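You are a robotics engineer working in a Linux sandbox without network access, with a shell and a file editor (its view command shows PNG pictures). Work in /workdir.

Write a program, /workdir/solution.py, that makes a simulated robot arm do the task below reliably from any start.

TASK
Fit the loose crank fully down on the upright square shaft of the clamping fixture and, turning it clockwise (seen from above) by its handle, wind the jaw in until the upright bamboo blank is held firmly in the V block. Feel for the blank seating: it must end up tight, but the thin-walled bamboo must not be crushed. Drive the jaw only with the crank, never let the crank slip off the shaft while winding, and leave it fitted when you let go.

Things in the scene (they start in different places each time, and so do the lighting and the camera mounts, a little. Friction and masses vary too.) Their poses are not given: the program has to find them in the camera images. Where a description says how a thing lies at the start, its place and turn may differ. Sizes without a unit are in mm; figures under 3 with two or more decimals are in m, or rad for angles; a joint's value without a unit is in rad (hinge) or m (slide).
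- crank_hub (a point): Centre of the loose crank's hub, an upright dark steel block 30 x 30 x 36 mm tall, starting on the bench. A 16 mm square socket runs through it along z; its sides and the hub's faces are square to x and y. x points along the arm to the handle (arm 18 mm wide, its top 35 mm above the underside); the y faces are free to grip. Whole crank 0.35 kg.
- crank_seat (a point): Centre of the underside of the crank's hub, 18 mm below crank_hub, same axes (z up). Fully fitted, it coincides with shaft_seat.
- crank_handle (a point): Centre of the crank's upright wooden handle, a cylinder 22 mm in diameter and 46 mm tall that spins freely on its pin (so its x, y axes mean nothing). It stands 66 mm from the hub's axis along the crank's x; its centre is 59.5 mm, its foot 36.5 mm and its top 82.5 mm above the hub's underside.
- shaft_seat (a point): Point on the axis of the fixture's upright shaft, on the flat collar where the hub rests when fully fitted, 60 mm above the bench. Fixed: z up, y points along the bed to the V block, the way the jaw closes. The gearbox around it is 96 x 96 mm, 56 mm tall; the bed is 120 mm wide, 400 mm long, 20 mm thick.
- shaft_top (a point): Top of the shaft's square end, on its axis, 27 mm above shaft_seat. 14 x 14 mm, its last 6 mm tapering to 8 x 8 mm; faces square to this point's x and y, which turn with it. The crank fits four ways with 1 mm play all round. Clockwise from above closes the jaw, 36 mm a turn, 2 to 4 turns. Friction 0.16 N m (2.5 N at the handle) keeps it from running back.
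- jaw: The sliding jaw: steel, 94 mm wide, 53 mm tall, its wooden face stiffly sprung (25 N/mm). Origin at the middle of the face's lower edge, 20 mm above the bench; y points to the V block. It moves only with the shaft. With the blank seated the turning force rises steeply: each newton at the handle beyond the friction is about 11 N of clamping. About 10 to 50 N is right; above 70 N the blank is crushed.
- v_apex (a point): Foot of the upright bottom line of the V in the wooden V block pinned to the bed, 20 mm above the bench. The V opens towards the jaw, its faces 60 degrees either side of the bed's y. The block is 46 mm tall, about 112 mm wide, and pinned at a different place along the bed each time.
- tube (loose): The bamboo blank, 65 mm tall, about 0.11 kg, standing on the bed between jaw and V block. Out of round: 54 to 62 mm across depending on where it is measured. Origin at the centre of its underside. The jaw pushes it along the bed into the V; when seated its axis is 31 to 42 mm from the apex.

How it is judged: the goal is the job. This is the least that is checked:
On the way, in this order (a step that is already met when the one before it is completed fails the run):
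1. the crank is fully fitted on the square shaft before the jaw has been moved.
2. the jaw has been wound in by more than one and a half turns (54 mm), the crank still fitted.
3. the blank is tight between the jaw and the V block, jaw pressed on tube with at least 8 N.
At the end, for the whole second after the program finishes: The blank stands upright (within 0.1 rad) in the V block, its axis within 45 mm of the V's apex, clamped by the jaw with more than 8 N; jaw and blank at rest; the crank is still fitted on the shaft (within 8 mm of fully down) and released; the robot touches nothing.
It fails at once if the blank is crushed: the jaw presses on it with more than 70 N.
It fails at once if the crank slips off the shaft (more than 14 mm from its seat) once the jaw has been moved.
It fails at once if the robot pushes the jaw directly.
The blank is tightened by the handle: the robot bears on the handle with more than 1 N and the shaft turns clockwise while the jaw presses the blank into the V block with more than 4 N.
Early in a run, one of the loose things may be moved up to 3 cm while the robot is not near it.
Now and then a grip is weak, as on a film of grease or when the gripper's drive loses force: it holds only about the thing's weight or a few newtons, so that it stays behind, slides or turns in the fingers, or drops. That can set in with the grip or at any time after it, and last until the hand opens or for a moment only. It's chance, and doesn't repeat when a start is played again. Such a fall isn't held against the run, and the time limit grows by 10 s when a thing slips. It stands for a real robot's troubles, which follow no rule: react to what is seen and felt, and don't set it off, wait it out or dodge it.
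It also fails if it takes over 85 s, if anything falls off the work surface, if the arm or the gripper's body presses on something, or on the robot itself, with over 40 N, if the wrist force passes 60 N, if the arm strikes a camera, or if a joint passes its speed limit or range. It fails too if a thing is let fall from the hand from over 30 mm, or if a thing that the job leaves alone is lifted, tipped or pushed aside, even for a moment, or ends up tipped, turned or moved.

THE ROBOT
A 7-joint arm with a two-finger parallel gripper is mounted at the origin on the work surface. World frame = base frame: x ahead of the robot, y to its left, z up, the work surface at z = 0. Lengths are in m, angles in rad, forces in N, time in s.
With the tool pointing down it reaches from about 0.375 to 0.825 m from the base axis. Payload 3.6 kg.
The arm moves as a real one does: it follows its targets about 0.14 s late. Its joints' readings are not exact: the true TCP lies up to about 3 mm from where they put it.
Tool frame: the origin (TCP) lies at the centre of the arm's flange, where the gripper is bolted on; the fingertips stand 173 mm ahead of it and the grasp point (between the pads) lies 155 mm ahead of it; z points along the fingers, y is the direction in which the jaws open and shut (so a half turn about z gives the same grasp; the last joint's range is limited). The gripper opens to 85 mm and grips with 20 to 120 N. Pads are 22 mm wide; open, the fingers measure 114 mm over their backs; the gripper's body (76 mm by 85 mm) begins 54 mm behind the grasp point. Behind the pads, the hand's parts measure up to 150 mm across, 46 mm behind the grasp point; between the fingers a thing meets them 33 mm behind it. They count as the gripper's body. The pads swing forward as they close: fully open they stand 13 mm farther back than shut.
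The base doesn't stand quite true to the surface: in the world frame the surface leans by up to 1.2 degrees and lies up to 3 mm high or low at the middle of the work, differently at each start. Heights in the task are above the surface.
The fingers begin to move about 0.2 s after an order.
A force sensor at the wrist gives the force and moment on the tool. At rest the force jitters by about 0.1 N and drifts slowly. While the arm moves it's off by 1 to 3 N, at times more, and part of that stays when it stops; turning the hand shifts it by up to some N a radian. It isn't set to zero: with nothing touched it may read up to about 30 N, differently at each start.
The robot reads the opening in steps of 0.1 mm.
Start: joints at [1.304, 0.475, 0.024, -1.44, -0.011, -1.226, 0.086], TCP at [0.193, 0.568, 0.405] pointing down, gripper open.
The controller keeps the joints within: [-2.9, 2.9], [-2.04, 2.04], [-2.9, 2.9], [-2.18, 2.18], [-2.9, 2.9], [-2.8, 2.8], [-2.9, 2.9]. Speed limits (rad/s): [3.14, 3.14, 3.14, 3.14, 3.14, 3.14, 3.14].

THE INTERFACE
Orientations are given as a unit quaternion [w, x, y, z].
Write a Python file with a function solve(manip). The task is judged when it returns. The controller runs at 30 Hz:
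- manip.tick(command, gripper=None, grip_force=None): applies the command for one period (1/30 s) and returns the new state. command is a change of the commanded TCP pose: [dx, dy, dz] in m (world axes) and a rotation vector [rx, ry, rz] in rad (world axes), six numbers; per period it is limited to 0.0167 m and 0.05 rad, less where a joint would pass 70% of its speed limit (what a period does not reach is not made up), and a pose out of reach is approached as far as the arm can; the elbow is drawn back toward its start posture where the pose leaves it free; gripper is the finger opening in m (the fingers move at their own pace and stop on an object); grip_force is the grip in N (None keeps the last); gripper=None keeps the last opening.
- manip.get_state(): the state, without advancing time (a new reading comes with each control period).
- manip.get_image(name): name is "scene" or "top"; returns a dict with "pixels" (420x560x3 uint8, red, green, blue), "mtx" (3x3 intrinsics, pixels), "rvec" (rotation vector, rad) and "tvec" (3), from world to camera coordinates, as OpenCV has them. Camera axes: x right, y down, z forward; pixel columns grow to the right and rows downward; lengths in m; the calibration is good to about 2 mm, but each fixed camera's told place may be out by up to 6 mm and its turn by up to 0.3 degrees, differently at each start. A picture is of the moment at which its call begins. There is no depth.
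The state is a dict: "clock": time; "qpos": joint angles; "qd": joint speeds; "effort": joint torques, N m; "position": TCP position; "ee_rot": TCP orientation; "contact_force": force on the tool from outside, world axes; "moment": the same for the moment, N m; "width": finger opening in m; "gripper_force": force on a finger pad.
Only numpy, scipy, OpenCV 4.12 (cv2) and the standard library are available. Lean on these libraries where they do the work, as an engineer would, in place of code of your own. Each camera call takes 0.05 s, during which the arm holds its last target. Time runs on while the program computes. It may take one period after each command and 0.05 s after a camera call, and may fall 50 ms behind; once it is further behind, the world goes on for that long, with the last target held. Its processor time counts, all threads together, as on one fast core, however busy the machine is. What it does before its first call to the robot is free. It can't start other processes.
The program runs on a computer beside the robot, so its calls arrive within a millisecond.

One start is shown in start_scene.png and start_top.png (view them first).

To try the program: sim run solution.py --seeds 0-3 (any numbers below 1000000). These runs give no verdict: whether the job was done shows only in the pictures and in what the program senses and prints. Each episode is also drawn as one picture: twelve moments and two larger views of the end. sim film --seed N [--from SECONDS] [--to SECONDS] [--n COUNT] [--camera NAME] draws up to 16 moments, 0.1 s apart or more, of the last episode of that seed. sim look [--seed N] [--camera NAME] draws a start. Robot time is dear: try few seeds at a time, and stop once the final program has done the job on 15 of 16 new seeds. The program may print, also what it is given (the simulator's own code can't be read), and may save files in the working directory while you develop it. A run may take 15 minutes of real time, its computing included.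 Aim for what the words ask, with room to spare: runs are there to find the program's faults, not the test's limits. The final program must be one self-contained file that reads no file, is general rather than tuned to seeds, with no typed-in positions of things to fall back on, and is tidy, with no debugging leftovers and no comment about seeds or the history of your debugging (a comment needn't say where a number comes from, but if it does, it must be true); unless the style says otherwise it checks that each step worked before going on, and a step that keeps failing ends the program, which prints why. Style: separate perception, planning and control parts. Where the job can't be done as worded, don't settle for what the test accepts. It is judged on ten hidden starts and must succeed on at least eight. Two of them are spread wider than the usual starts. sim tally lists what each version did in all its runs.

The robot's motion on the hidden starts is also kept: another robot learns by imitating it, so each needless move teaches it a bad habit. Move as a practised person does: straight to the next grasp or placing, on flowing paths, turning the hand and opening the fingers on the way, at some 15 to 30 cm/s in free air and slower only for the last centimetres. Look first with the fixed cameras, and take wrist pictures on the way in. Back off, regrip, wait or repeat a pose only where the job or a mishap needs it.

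View /workdir/start_scene.png

View /workdir/start_top.png

```bash
cd /workdir; ls -la; sim --help; nproc; python3 -c "import cv2,scipy,numpy;print(cv2.__version__,scipy.__version__,numpy.__version__)"
```

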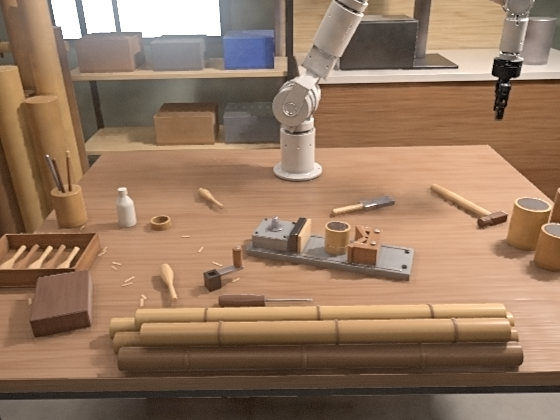

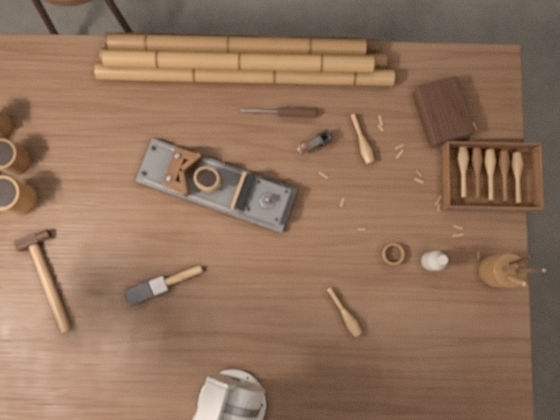

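```text
total 604
drwxr-xr-x  3 agent agent   4096 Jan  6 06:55 .
drwxr-xr-x 23 root  root    4096 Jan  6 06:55 ..
drwxr-xr-x  2 agent agent   4096 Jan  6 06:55 pics
-rw-r--r--  1 agent agent 305507 Jan  1  1970 start_scene.png
-rw-r--r--  1 agent agent 298458 Jan  1  1970 start_top.png
usage: sim [-h] {run,look,film,tally} ...

positional arguments:
  {run,look,film,tally}

options:
  -h, --help            show this help message and exit
4
4.12.0 1.16.1 2.3.5
```

```bash
cd /workdir; for c in run look film tally; do sim $c --help; done; ls pics; sim tally
python3 -c "
import cv2
a=cv2.imread('start_top.png')[100:250,120:350];b=cv2.imread('start_scene.png')[190:310,190:420]
import numpy as np
cv2.imwrite('z.png',np.vstack([cv2.resize(x,None,fx=5,fy=5,interpolation=cv2.INTER_CUBIC) for x in (a,b)]))"
```

View /workdir/z.png

```text
usage: sim run [-h] [--seeds SEEDS] [--film] program

positional arguments:
  program

options:
  -h, --help     show this help message and exit
  --seeds SEEDS
  --film
usage: sim look [-h] [--seed SEED] [--camera CAMERA]

options:
  -h, --help       show this help message and exit
  --seed SEED
  --camera CAMERA
usage: sim film [-h] [--seed SEED] [--from START] [--to STOP] [--n N]
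                [--camera CAMERA]

options:
  -h, --help       show this help message and exit
  --seed SEED
  --from START
  --to STOP
  --n N
  --camera CAMERA
usage: sim tally [-h] [program]

positional arguments:
  program

options:
  -h, --help  show this help message and exit
no runs yet
```

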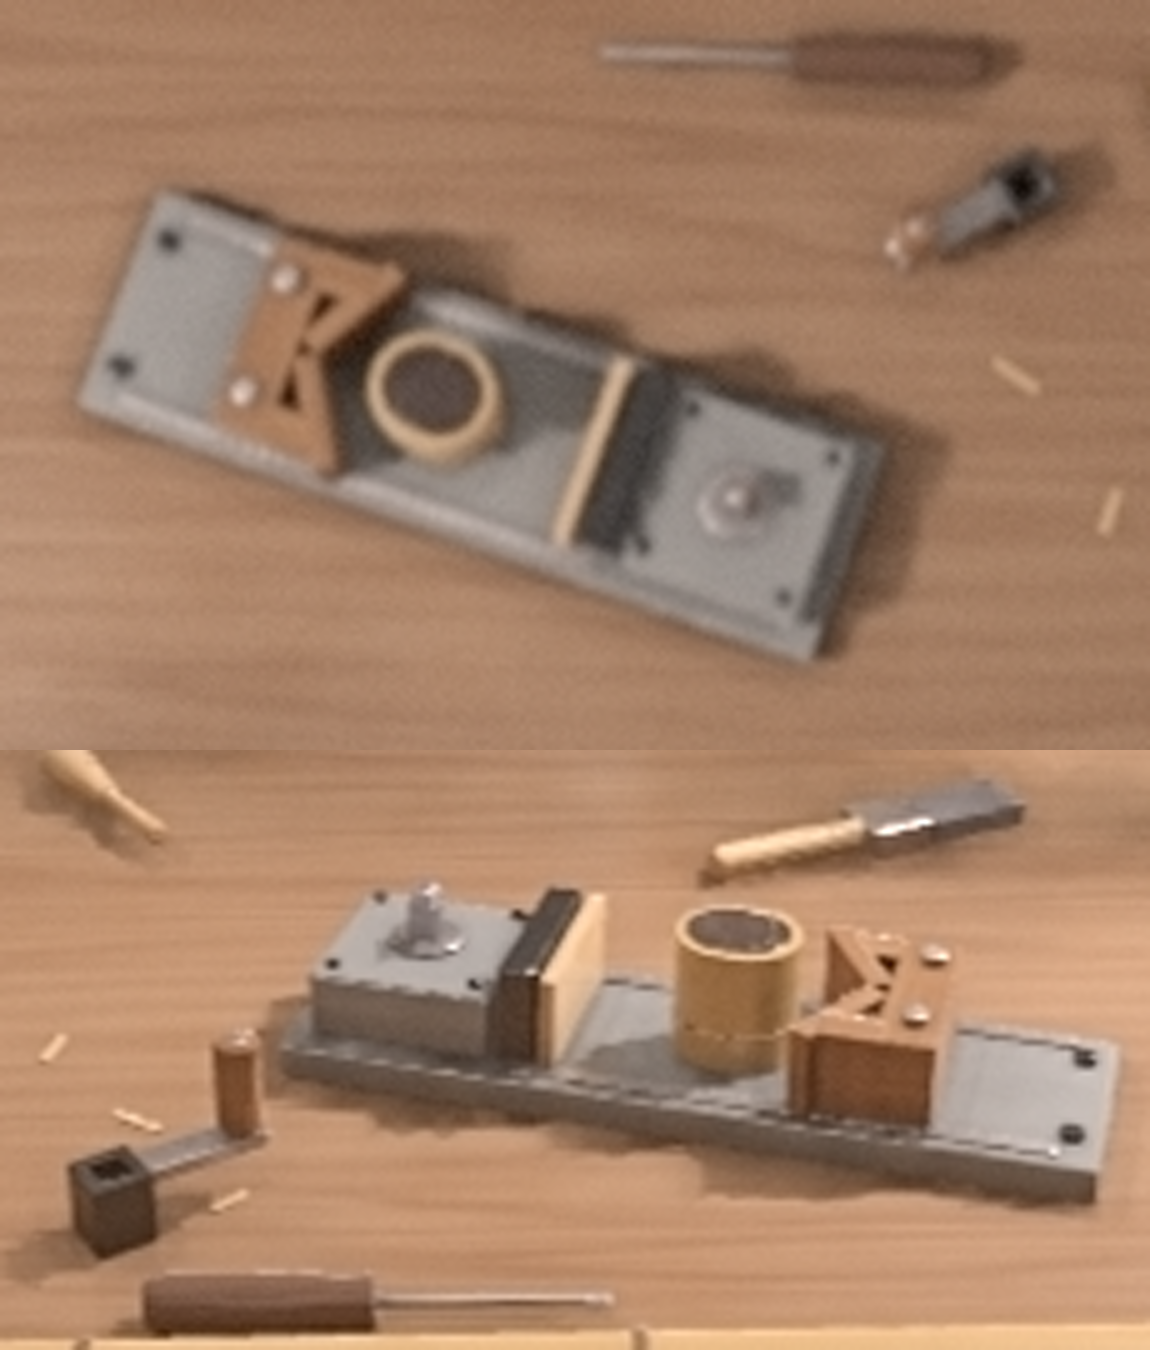

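```bash
cd /workdir; for s in 0 1 2; do sim look --seed $s; done; sim look --seed 1 --camera top; ls -la pics; python3 -c "
import cv2,glob
for f in glob.glob('pics/*'): print(f,cv2.imread(f).shape)"
```

```text
picture: /workdir/pics/look_1.png
picture: /workdir/pics/look_2.png
picture: /workdir/pics/look_3.png
picture: /workdir/pics/look_4.png
total 1200
drwxr-xr-x 2 agent agent   4096 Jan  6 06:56 .
drwxr-xr-x 3 agent agent   4096 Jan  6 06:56 ..
-rw-r--r-- 1 agent agent 309952 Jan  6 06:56 look_1.png
-rw-r--r-- 1 agent agent 296760 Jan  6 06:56 look_2.png
-rw-r--r-- 1 agent agent 308361 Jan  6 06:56 look_3.png
-rw-r--r-- 1 agent agent 297103 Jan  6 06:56 look_4.png
pics/look_4.png (420, 560, 3)
pics/look_3.png (420, 560, 3)
pics/look_1.png (420, 560, 3)
pics/look_2.png (420, 560, 3)
```

```bash
cd /workdir; rm pics/*; mkdir -p looks; for s in $(seq 0 23); do for c in top scene; do f=$(sim look --seed $s --camera $c | cut -d' ' -f2); mv $f looks/${c}_$s.png; done; done
python3 -c "
import cv2,numpy as np
for c in ('top','scene'):
  ims=[cv2.imread(f'looks/{c}_{s}.png') for s in range(12)]
  cv2.imwrite(f'm_{c}.png',np.vstack([np.hstack(ims[i:i+3]) for i in range(0,12,3)]))"
```

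View /workdir/m_top.png

View /workdir/m_scene.png

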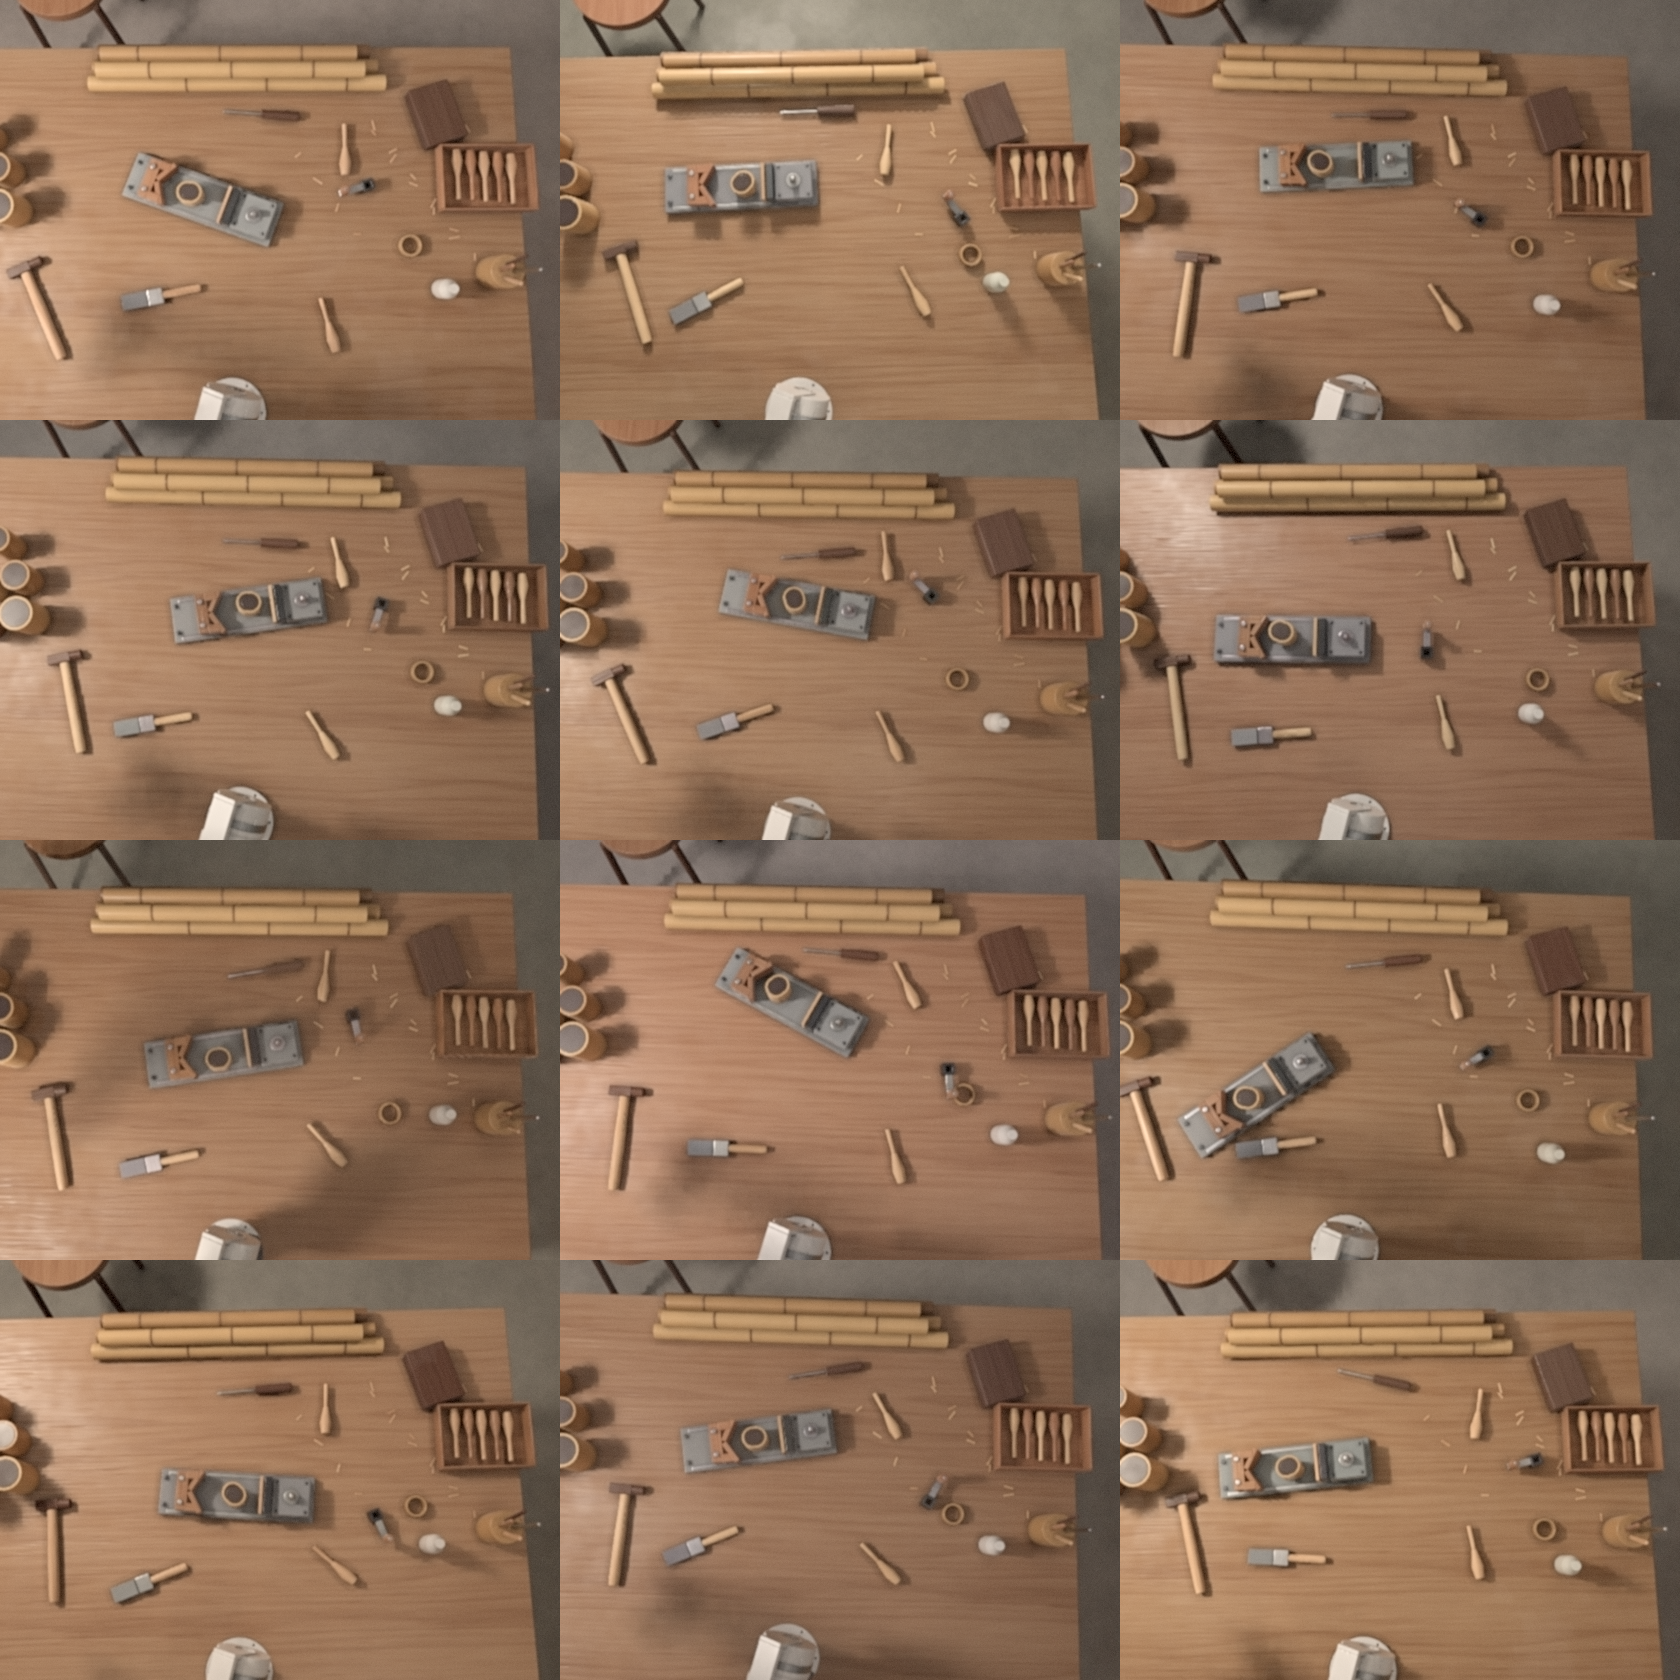

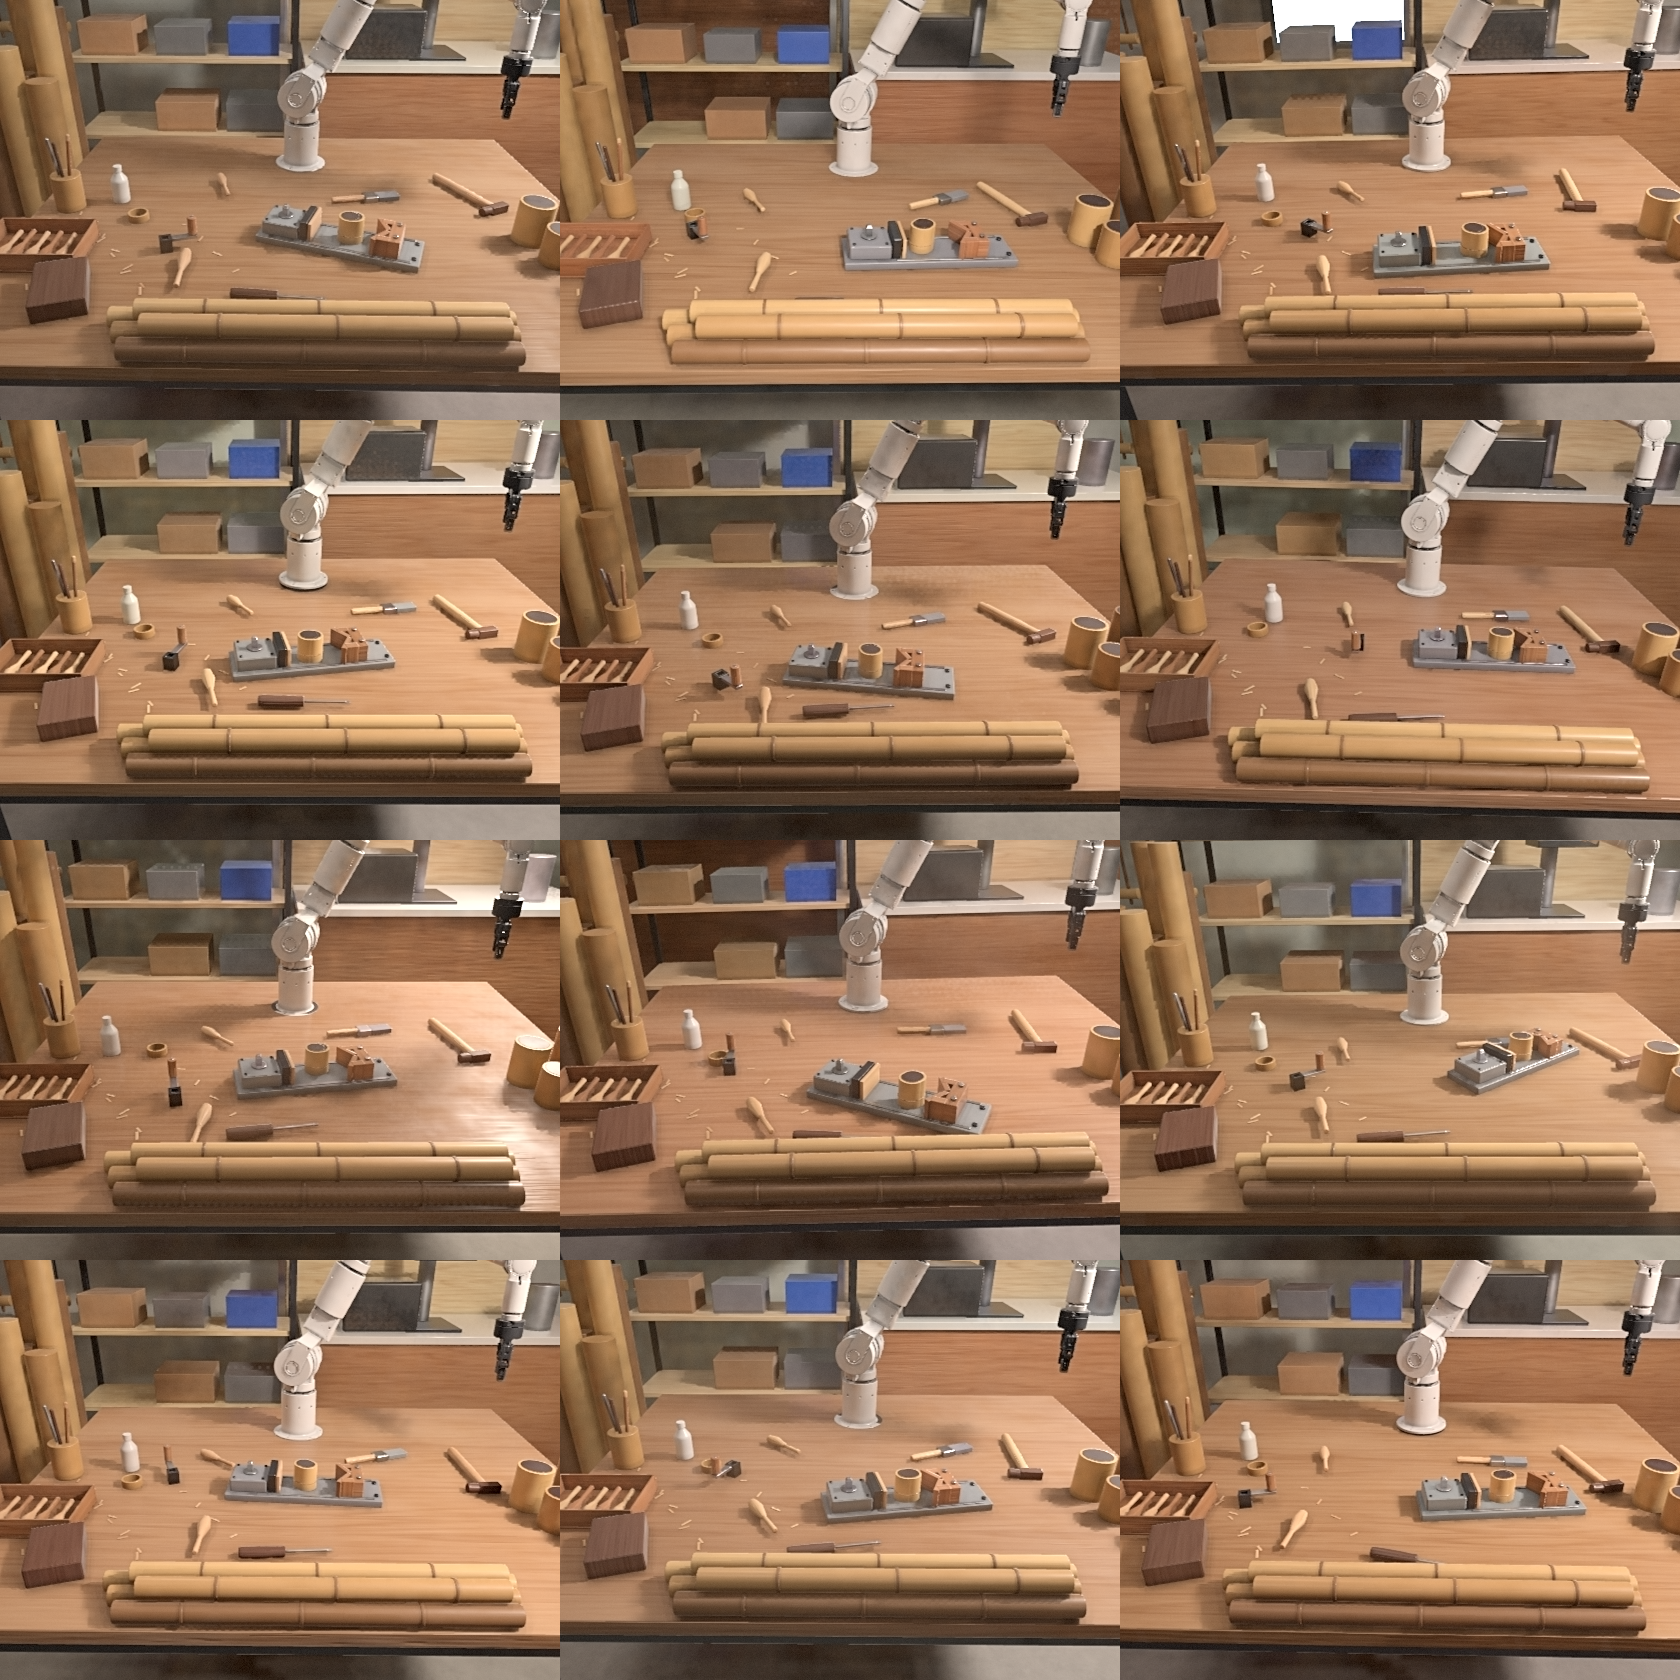

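```bash
cd /workdir; mkdir -p data; cat > cap.py <<'E'
import numpy as np, pickle, glob
def solve(manip):
    d={'state':manip.get_state()}
    for c in ('top','scene'):
        d[c]=[manip.get_image(c) for _ in range(2)]
    import hashlib
    n=hashlib.md5(d['top'][0]['tvec'].tobytes() if hasattr(d['top'][0]['tvec'],'tobytes') else str(d['top'][0]['tvec']).encode()).hexdigest()[:6]
    pickle.dump(d,open(f'/workdir/data/cap_{n}.pkl','wb'))
    print(n,d['state'])
E
time sim run cap.py --seeds 0-11 | cut -c1-900; ls data pics
```

```text
seed 0: ran (1.5 s)
  peaks (forces smoothed over 0.04 s; joint_speed as a share of its limit): {'wrist_N': 0.18, 'joint_speed': 0.0}
  printed:
    306813 {'clock': 0.0, 'qpos': array([ 1.3028836 ,  0.47923277,  0.02641608, -1.44372245, -0.00820619,
           -1.22399389,  0.08455011]), 'qd': array([-0.00098505, -0.00150112, -0.001141  ,  0.00054494,  0.0001719 ,
            0.0016092 ,  0.00026999]), 'effort': array([-2.96701990e-01, -3.71871948e+01, -2.48449256e+00,  1.35010393e+01,
           -1.20568577e+00,  4.89019479e-02,  2.16106971e-02]), 'position': array([0.19199529, 0.5684583 , 0.40084901]), 'ee_rot': array([-1.72538086e-05,  8.12411400e-01,  5.83074587e-01, -3.42684254e-03]), 'contact_force': array([  6.08706841,  11.7998448 , -19.77115032]), 'moment': array([ 0.29326743, -0.3685179 , -0.13080344]), 'gripper_force': 0.0, 'width': 0.085455}
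seed 1: ran (1.5 s)
  peaks (forces smoothed over 0.04 s; joint_speed as a share of its limit): {'wrist_N': 0.37, 'joint_speed': 0.0}
  printed:
    7f53a3 {'clock': 0.0, 'qpos': array([ 1.30769413,  0.47554909,  0.02647884, -1.44383151, -0.00826119,
           -1.22645699,  0.08668977]), 'qd': array([-0.00950921, -0.0010692 , -0.00362416, -0.00010751, -0.00218071,
            0.00082528,  0.00056904]), 'effort': array([-1.13837208e+00, -4.79158471e+01, -2.35126169e+00,  1.37841134e+01,
           -1.16880375e+00,  1.53241048e-01,  2.12324025e-02]), 'position': array([0.18900153, 0.56846755, 0.40301475]), 'ee_rot': array([-3.22103160e-04,  8.11607176e-01,  5.84195931e-01, -2.96668907e-03]), 'contact_force': array([  1.78495773, -11.17748174,  -5.09632517]), 'moment': array([-0.12507258,  0.03513108, -0.13077634]), 'gripper_force': 0.0, 'width': 0.085455}
seed 2: ran (1.5 s)
  peaks (forces smoothed over 0.04 s; joint_speed as a share of its limit): {'wrist_N': 0.02, 'joint_speed': 0.0}
  printed:
    bb1556 {'clock': 0.0, 'qpos': array([ 1.30184014,  0.47555401,  0.02643517, -1.44375287, -0.00816033,
           -1.22391711,  0.08424689]), 'qd': array([ 0.00067862, -0.00022591,  0.00070894, -0.00085289,  0.00036639,
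            0.00026355,  0.00016163]), 'effort': array([-1.52680935e-01, -4.88517956e+01, -2.49322130e+00,  1.35151522e+01,
           -1.21871220e+00,  1.49467115e-02, -3.74157111e-03]), 'position': array([0.19242387, 0.56771809, 0.40303692]), 'ee_rot': array([-0.00121056,  0.81262695,  0.58277954, -0.00199538]), 'contact_force': array([ -0.45421587,  -4.31822908, -16.9479976 ]), 'moment': array([ 0.14408302,  0.23550348, -0.06465706]), 'gripper_force': 0.0, 'width': 0.085455}
seed 3: ran (1.5 s)
  peaks (forces smoothed over 0.04 s; joint_speed as a share of its limit): {'wrist_N': 0.28, 'joint_speed': 0.0}
  printed:
    4d69ae {'clock': 0.0, 'qpos': array([ 1.29994049,  0.47555121,  0.02652801, -1.44379669, -0.00811224,
           -1.22388162,  0.08426476]), 'qd': array([-5.12229951e-03, -5.49688192e-05, -2.35661353e-03, -2.52712588e-04,
           -8.13216603e-04, -1.72894623e-03, -1.30761447e-04]), 'effort': array([ 7.05805287e-01, -4.86570567e+01, -2.34904485e+00,  1.35854893e+01,
           -1.20455437e+00,  1.27991302e-02,  2.61488116e-02]), 'position': array([0.19345452, 0.5673648 , 0.40301531]), 'ee_rot': array([-0.00124432,  0.81316588,  0.58202716, -0.00202442]), 'contact_force': array([ 5.54780717, -0.05866992,  0.44707061]), 'moment': array([ 0.00100334, -0.07482973, -0.04246808]), 'gripper_force': 0.0, 'width': 0.085455}
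seed 4: ran (1.5 s)
  peaks (forces smoothed over 0.04 s; joint_speed as a share of its limit): {'wrist_N': 0.29, 'joint_speed': 0.0}
  printed:
    68e1c6 {'clock': 0.0, 'qpos': array([ 1.30736759,  0.47554325,  0.02634381, -1.44041096, -0.00821832,
           -1.22536036,  0.0866107 ]), 'qd': array([-6.30103218e-03, -8.24521980e-04,  3.78486394e-04,  6.37594955e-04,
            1.77053186e-03,  2.90329362e-04, -9.81035613e-05]), 'effort': array([-7.92327354e-01, -4.79594372e+01, -2.47512877e+00,  1.90397678e+01,
           -1.22226671e+00,  1.44708321e-01, -9.40453179e-03]), 'position': array([0.18951502, 0.56944688, 0.40429561]), 'ee_rot': array([-0.00178442,  0.81173107,  0.58402734, -0.00124195]), 'contact_force': array([-13.76600439,  -1.11828219,  -4.18302352]), 'moment': array([ 0.01736307,  0.42895859, -0.1486315 ]), 'gripper_force': 0.0, 'width': 0.085455}
seed 5: ran (1.5 s)
  peaks (forces smoothed over 0.04 s; joint_speed as a share of its limit): {'wrist_N': 0.01, 'joint_speed': 0.0}
  printed:
    1468ce {'clock': 0.0, 'qpos': array([ 1.30516212,  0.47554899,  0.02649057, -1.44375159, -0.00816769,
           -1.22392429,  0.08423646]), 'qd': array([ 0.00072533, -0.00147852,  0.00042006,  0.00031257,  0.00071813,
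           -0.00156984, -0.00052692]), 'effort': array([-1.10461062e-01, -4.89638634e+01, -2.34694823e+00,  1.34561204e+01,
           -1.23379608e+00,  1.82215053e-03,  3.11784758e-02]), 'position': array([0.19051423, 0.5683644 , 0.40303811]), 'ee_rot': array([-0.00121409,  0.81163965,  0.58415374, -0.00200343]), 'contact_force': array([  2.74199614, -13.89418793,  -2.70162273]), 'moment': array([-0.82090683, -0.27293847,  0.5794777 ]), 'gripper_force': 0.0, 'width': 0.085455}
seed 6: ran (1.5 s)
  peaks (forces smoothed over 0.04 s; joint_speed as a share of its limit): {'wrist_N': 0.51, 'joint_speed': 0.0}
  printed:
    a1a009 {'clock': 0.0, 'qpos': array([ 1.30774756,  0.47921653,  0.02641187, -1.443786  , -0.01134288,
           -1.22415984,  0.08672485]), 'qd': array([-4.57952779e-03, -1.25152399e-03, -2.55376763e-03,  7.14062583e-04,
           -5.05575954e-04,  4.61345407e-04, -3.06248563e-05]), 'effort': array([-8.12815604e-01, -3.67633888e+01, -2.51157874e+00,  1.36764577e+01,
           -1.75181589e+00,  7.31384015e-02,  4.85701617e-03]), 'position': array([0.1896441 , 0.56930172, 0.40099863]), 'ee_rot': array([ 0.00118176,  0.81131531,  0.58460208, -0.00254539]), 'contact_force': array([-6.20099844, 15.67074948,  1.75274799]), 'moment': array([0.41100334, 0.14947255, 0.11813074]), 'gripper_force': 0.0, 'width': 0.085455}
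seed 7: ran (1.5 s)
  peaks (forces smoothed over 0.04 s; joint_speed as a share of its limit): {'wrist_N': 0.11, 'joint_speed': 0.0}
  printed:
    95a2bf {'clock': 0.0, 'qpos': array([ 1.2999568 ,  0.47555334,  0.02654503, -1.44042829, -0.00813443,
           -1.22396802,  0.08440207]), 'qd': array([ 0.00034727, -0.00032142,  0.00106606, -0.00019958,  0.0003524 ,
            0.00078308, -0.00017103]), 'effort': array([ 1.22979393e-01, -4.90524100e+01, -2.36060994e+00,  1.88617574e+01,
           -1.23118162e+00, -9.93840841e-02,  2.33253967e-02]), 'position': array([0.19368152, 0.56826118, 0.40426924]), 'ee_rot': array([-2.29859527e-03,  8.13204039e-01,  5.81973639e-01, -7.68442838e-04]), 'contact_force': array([  3.28714617, -11.01177865,   1.23130388]), 'moment': array([-0.23966006, -0.067137  ,  0.01896499]), 'gripper_force': 0.0, 'width': 0.085455}
seed 8: ran (1.5 s)
  peaks (forces smoothed over 0.04 s; joint_speed as a share of its limit): {'wrist_N': 0.22, 'joint_speed': 0.0}
  printed:
    bc5794 {'clock': 0.0, 'qpos': array([ 1.30725231,  0.47554973,  0.02636663, -1.44382391, -0.00820877,
           -1.2265582 ,  0.0859978 ]), 'qd': array([ 0.00144645, -0.00031386,  0.00085715, -0.00057147,  0.00046417,
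           -0.00021909, -0.00086747]), 'effort': array([-2.44522574e-01, -4.81673607e+01, -2.45800571e+00,  1.37104371e+01,
           -1.20141698e+00,  1.31981732e-01,  1.29210805e-03]), 'position': array([0.18928988, 0.56834911, 0.40301996]), 'ee_rot': array([-2.91999370e-04,  8.11568355e-01,  5.84249696e-01, -3.00209848e-03]), 'contact_force': array([-0.2188726 ,  0.62777864,  9.92385367]), 'moment': array([-0.10150057,  0.14437719, -0.01464678]), 'gripper_force': 0.0, 'width': 0.085455}
seed 9: ran (1.5 s)
  peaks (forces smoothed over 0.04 s; joint_speed as a share of its limit): {'wrist_N': 0.36, 'joint_speed': 0.0}
  printed:
    32e0df {'clock': 0.0, 'qpos': array([ 1.30746564,  0.47919337,  0.02632936, -1.44378208, -0.00828874,
           -1.22634654,  0.08663819]), 'qd': array([ 0.00777986, -0.00100293, -0.00065913,  0.00079159, -0.00129482,
            0.00047303,  0.00016715]), 'effort': array([-7.19873525e-01, -3.64088707e+01, -2.40858716e+00,  1.37373337e+01,
           -1.19776127e+00,  1.68365618e-01, -1.19434945e-02]), 'position': array([0.18935142, 0.56896364, 0.40086113]), 'ee_rot': array([ 0.00081259,  0.81169328,  0.58406761, -0.00428844]), 'contact_force': array([-6.14652112, -4.11430191, -8.80372753]), 'moment': array([ 0.11228978, -0.18719063,  0.01130043]), 'gripper_force': 0.0, 'width': 0.085455}
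seed 10: ran (1.5 s)
  peaks (forces smoothed over 0.04 s; joint_speed as a share of its limit): {'wrist_N': 0.55, 'joint_speed': 0.0}
  printed:
    c71c48 {'clock': 0.0, 'qpos': array([ 1.30776859,  0.47556029,  0.02643454, -1.44377596, -0.00820625,
           -1.22404027,  0.08663761]), 'qd': array([ 6.39665658e-04, -1.10985577e-03, -1.82517450e-04,  6.20754088e-04,
           -6.83045277e-04, -1.69039091e-03, -7.22132001e-05]), 'effort': array([-7.99428031e-01, -4.83380068e+01, -2.53817979e+00,  1.36009056e+01,
           -1.18791414e+00,  1.11828106e-01, -1.19557004e-02]), 'position': array([0.18905581, 0.56882575, 0.40302702]), 'ee_rot': array([-0.00113615,  0.81159027,  0.58422236, -0.00204412]), 'contact_force': array([ 3.91553656, 20.40170242, 11.88944957]), 'moment': array([-0.77357686, -0.13931187,  0.49176639]), 'gripper_force': 0.0, 'width': 0.085455}
seed 11: ran (1.5 s)
  peaks (forces smoothed over 0.04 s; joint_speed as a share of its limit): {'wrist_N': 0.23, 'joint_speed': 0.0}
  printed:
    2d6125 {'clock': 0.0, 'qpos': array([ 1.29990407,  0.47920252,  0.02649129, -1.44379101, -0.0082102 ,
           -1.22605101,  0.08453477]), 'qd': array([-0.00212858, -0.00209987, -0.00073358,  0.00010037, -0.00057205,
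           -0.0006956 , -0.0006473 ]), 'effort': array([ 3.32286879e-01, -3.65831339e+01, -2.21947494e+00,  1.36920835e+01,
           -1.21429961e+00,  1.02396698e-01,  1.12656871e-02]), 'position': array([0.19357972, 0.56759124, 0.40084008]), 'ee_rot': array([ 6.45002665e-04,  8.13250585e-01,  5.81897880e-01, -4.23409891e-03]), 'contact_force': array([-9.19639541,  5.85163752, -6.99994999]), 'moment': array([-0.09808889, -0.03709446,  0.09952233]), 'gripper_force': 0.0, 'width': 0.085455}
12 run
data:
cap_1468ce.pkl
cap_2d6125.pkl
cap_306813.pkl
cap_32e0df.pkl
cap_4d69ae.pkl
cap_68e1c6.pkl
cap_7f53a3.pkl
cap_95a2bf.pkl
cap_a1a009.pkl
cap_bb1556.pkl
cap_bc5794.pkl
cap_c71c48.pkl

pics:

real	0m9.173s
user	0m0.032s
sys	0m0.000s
```

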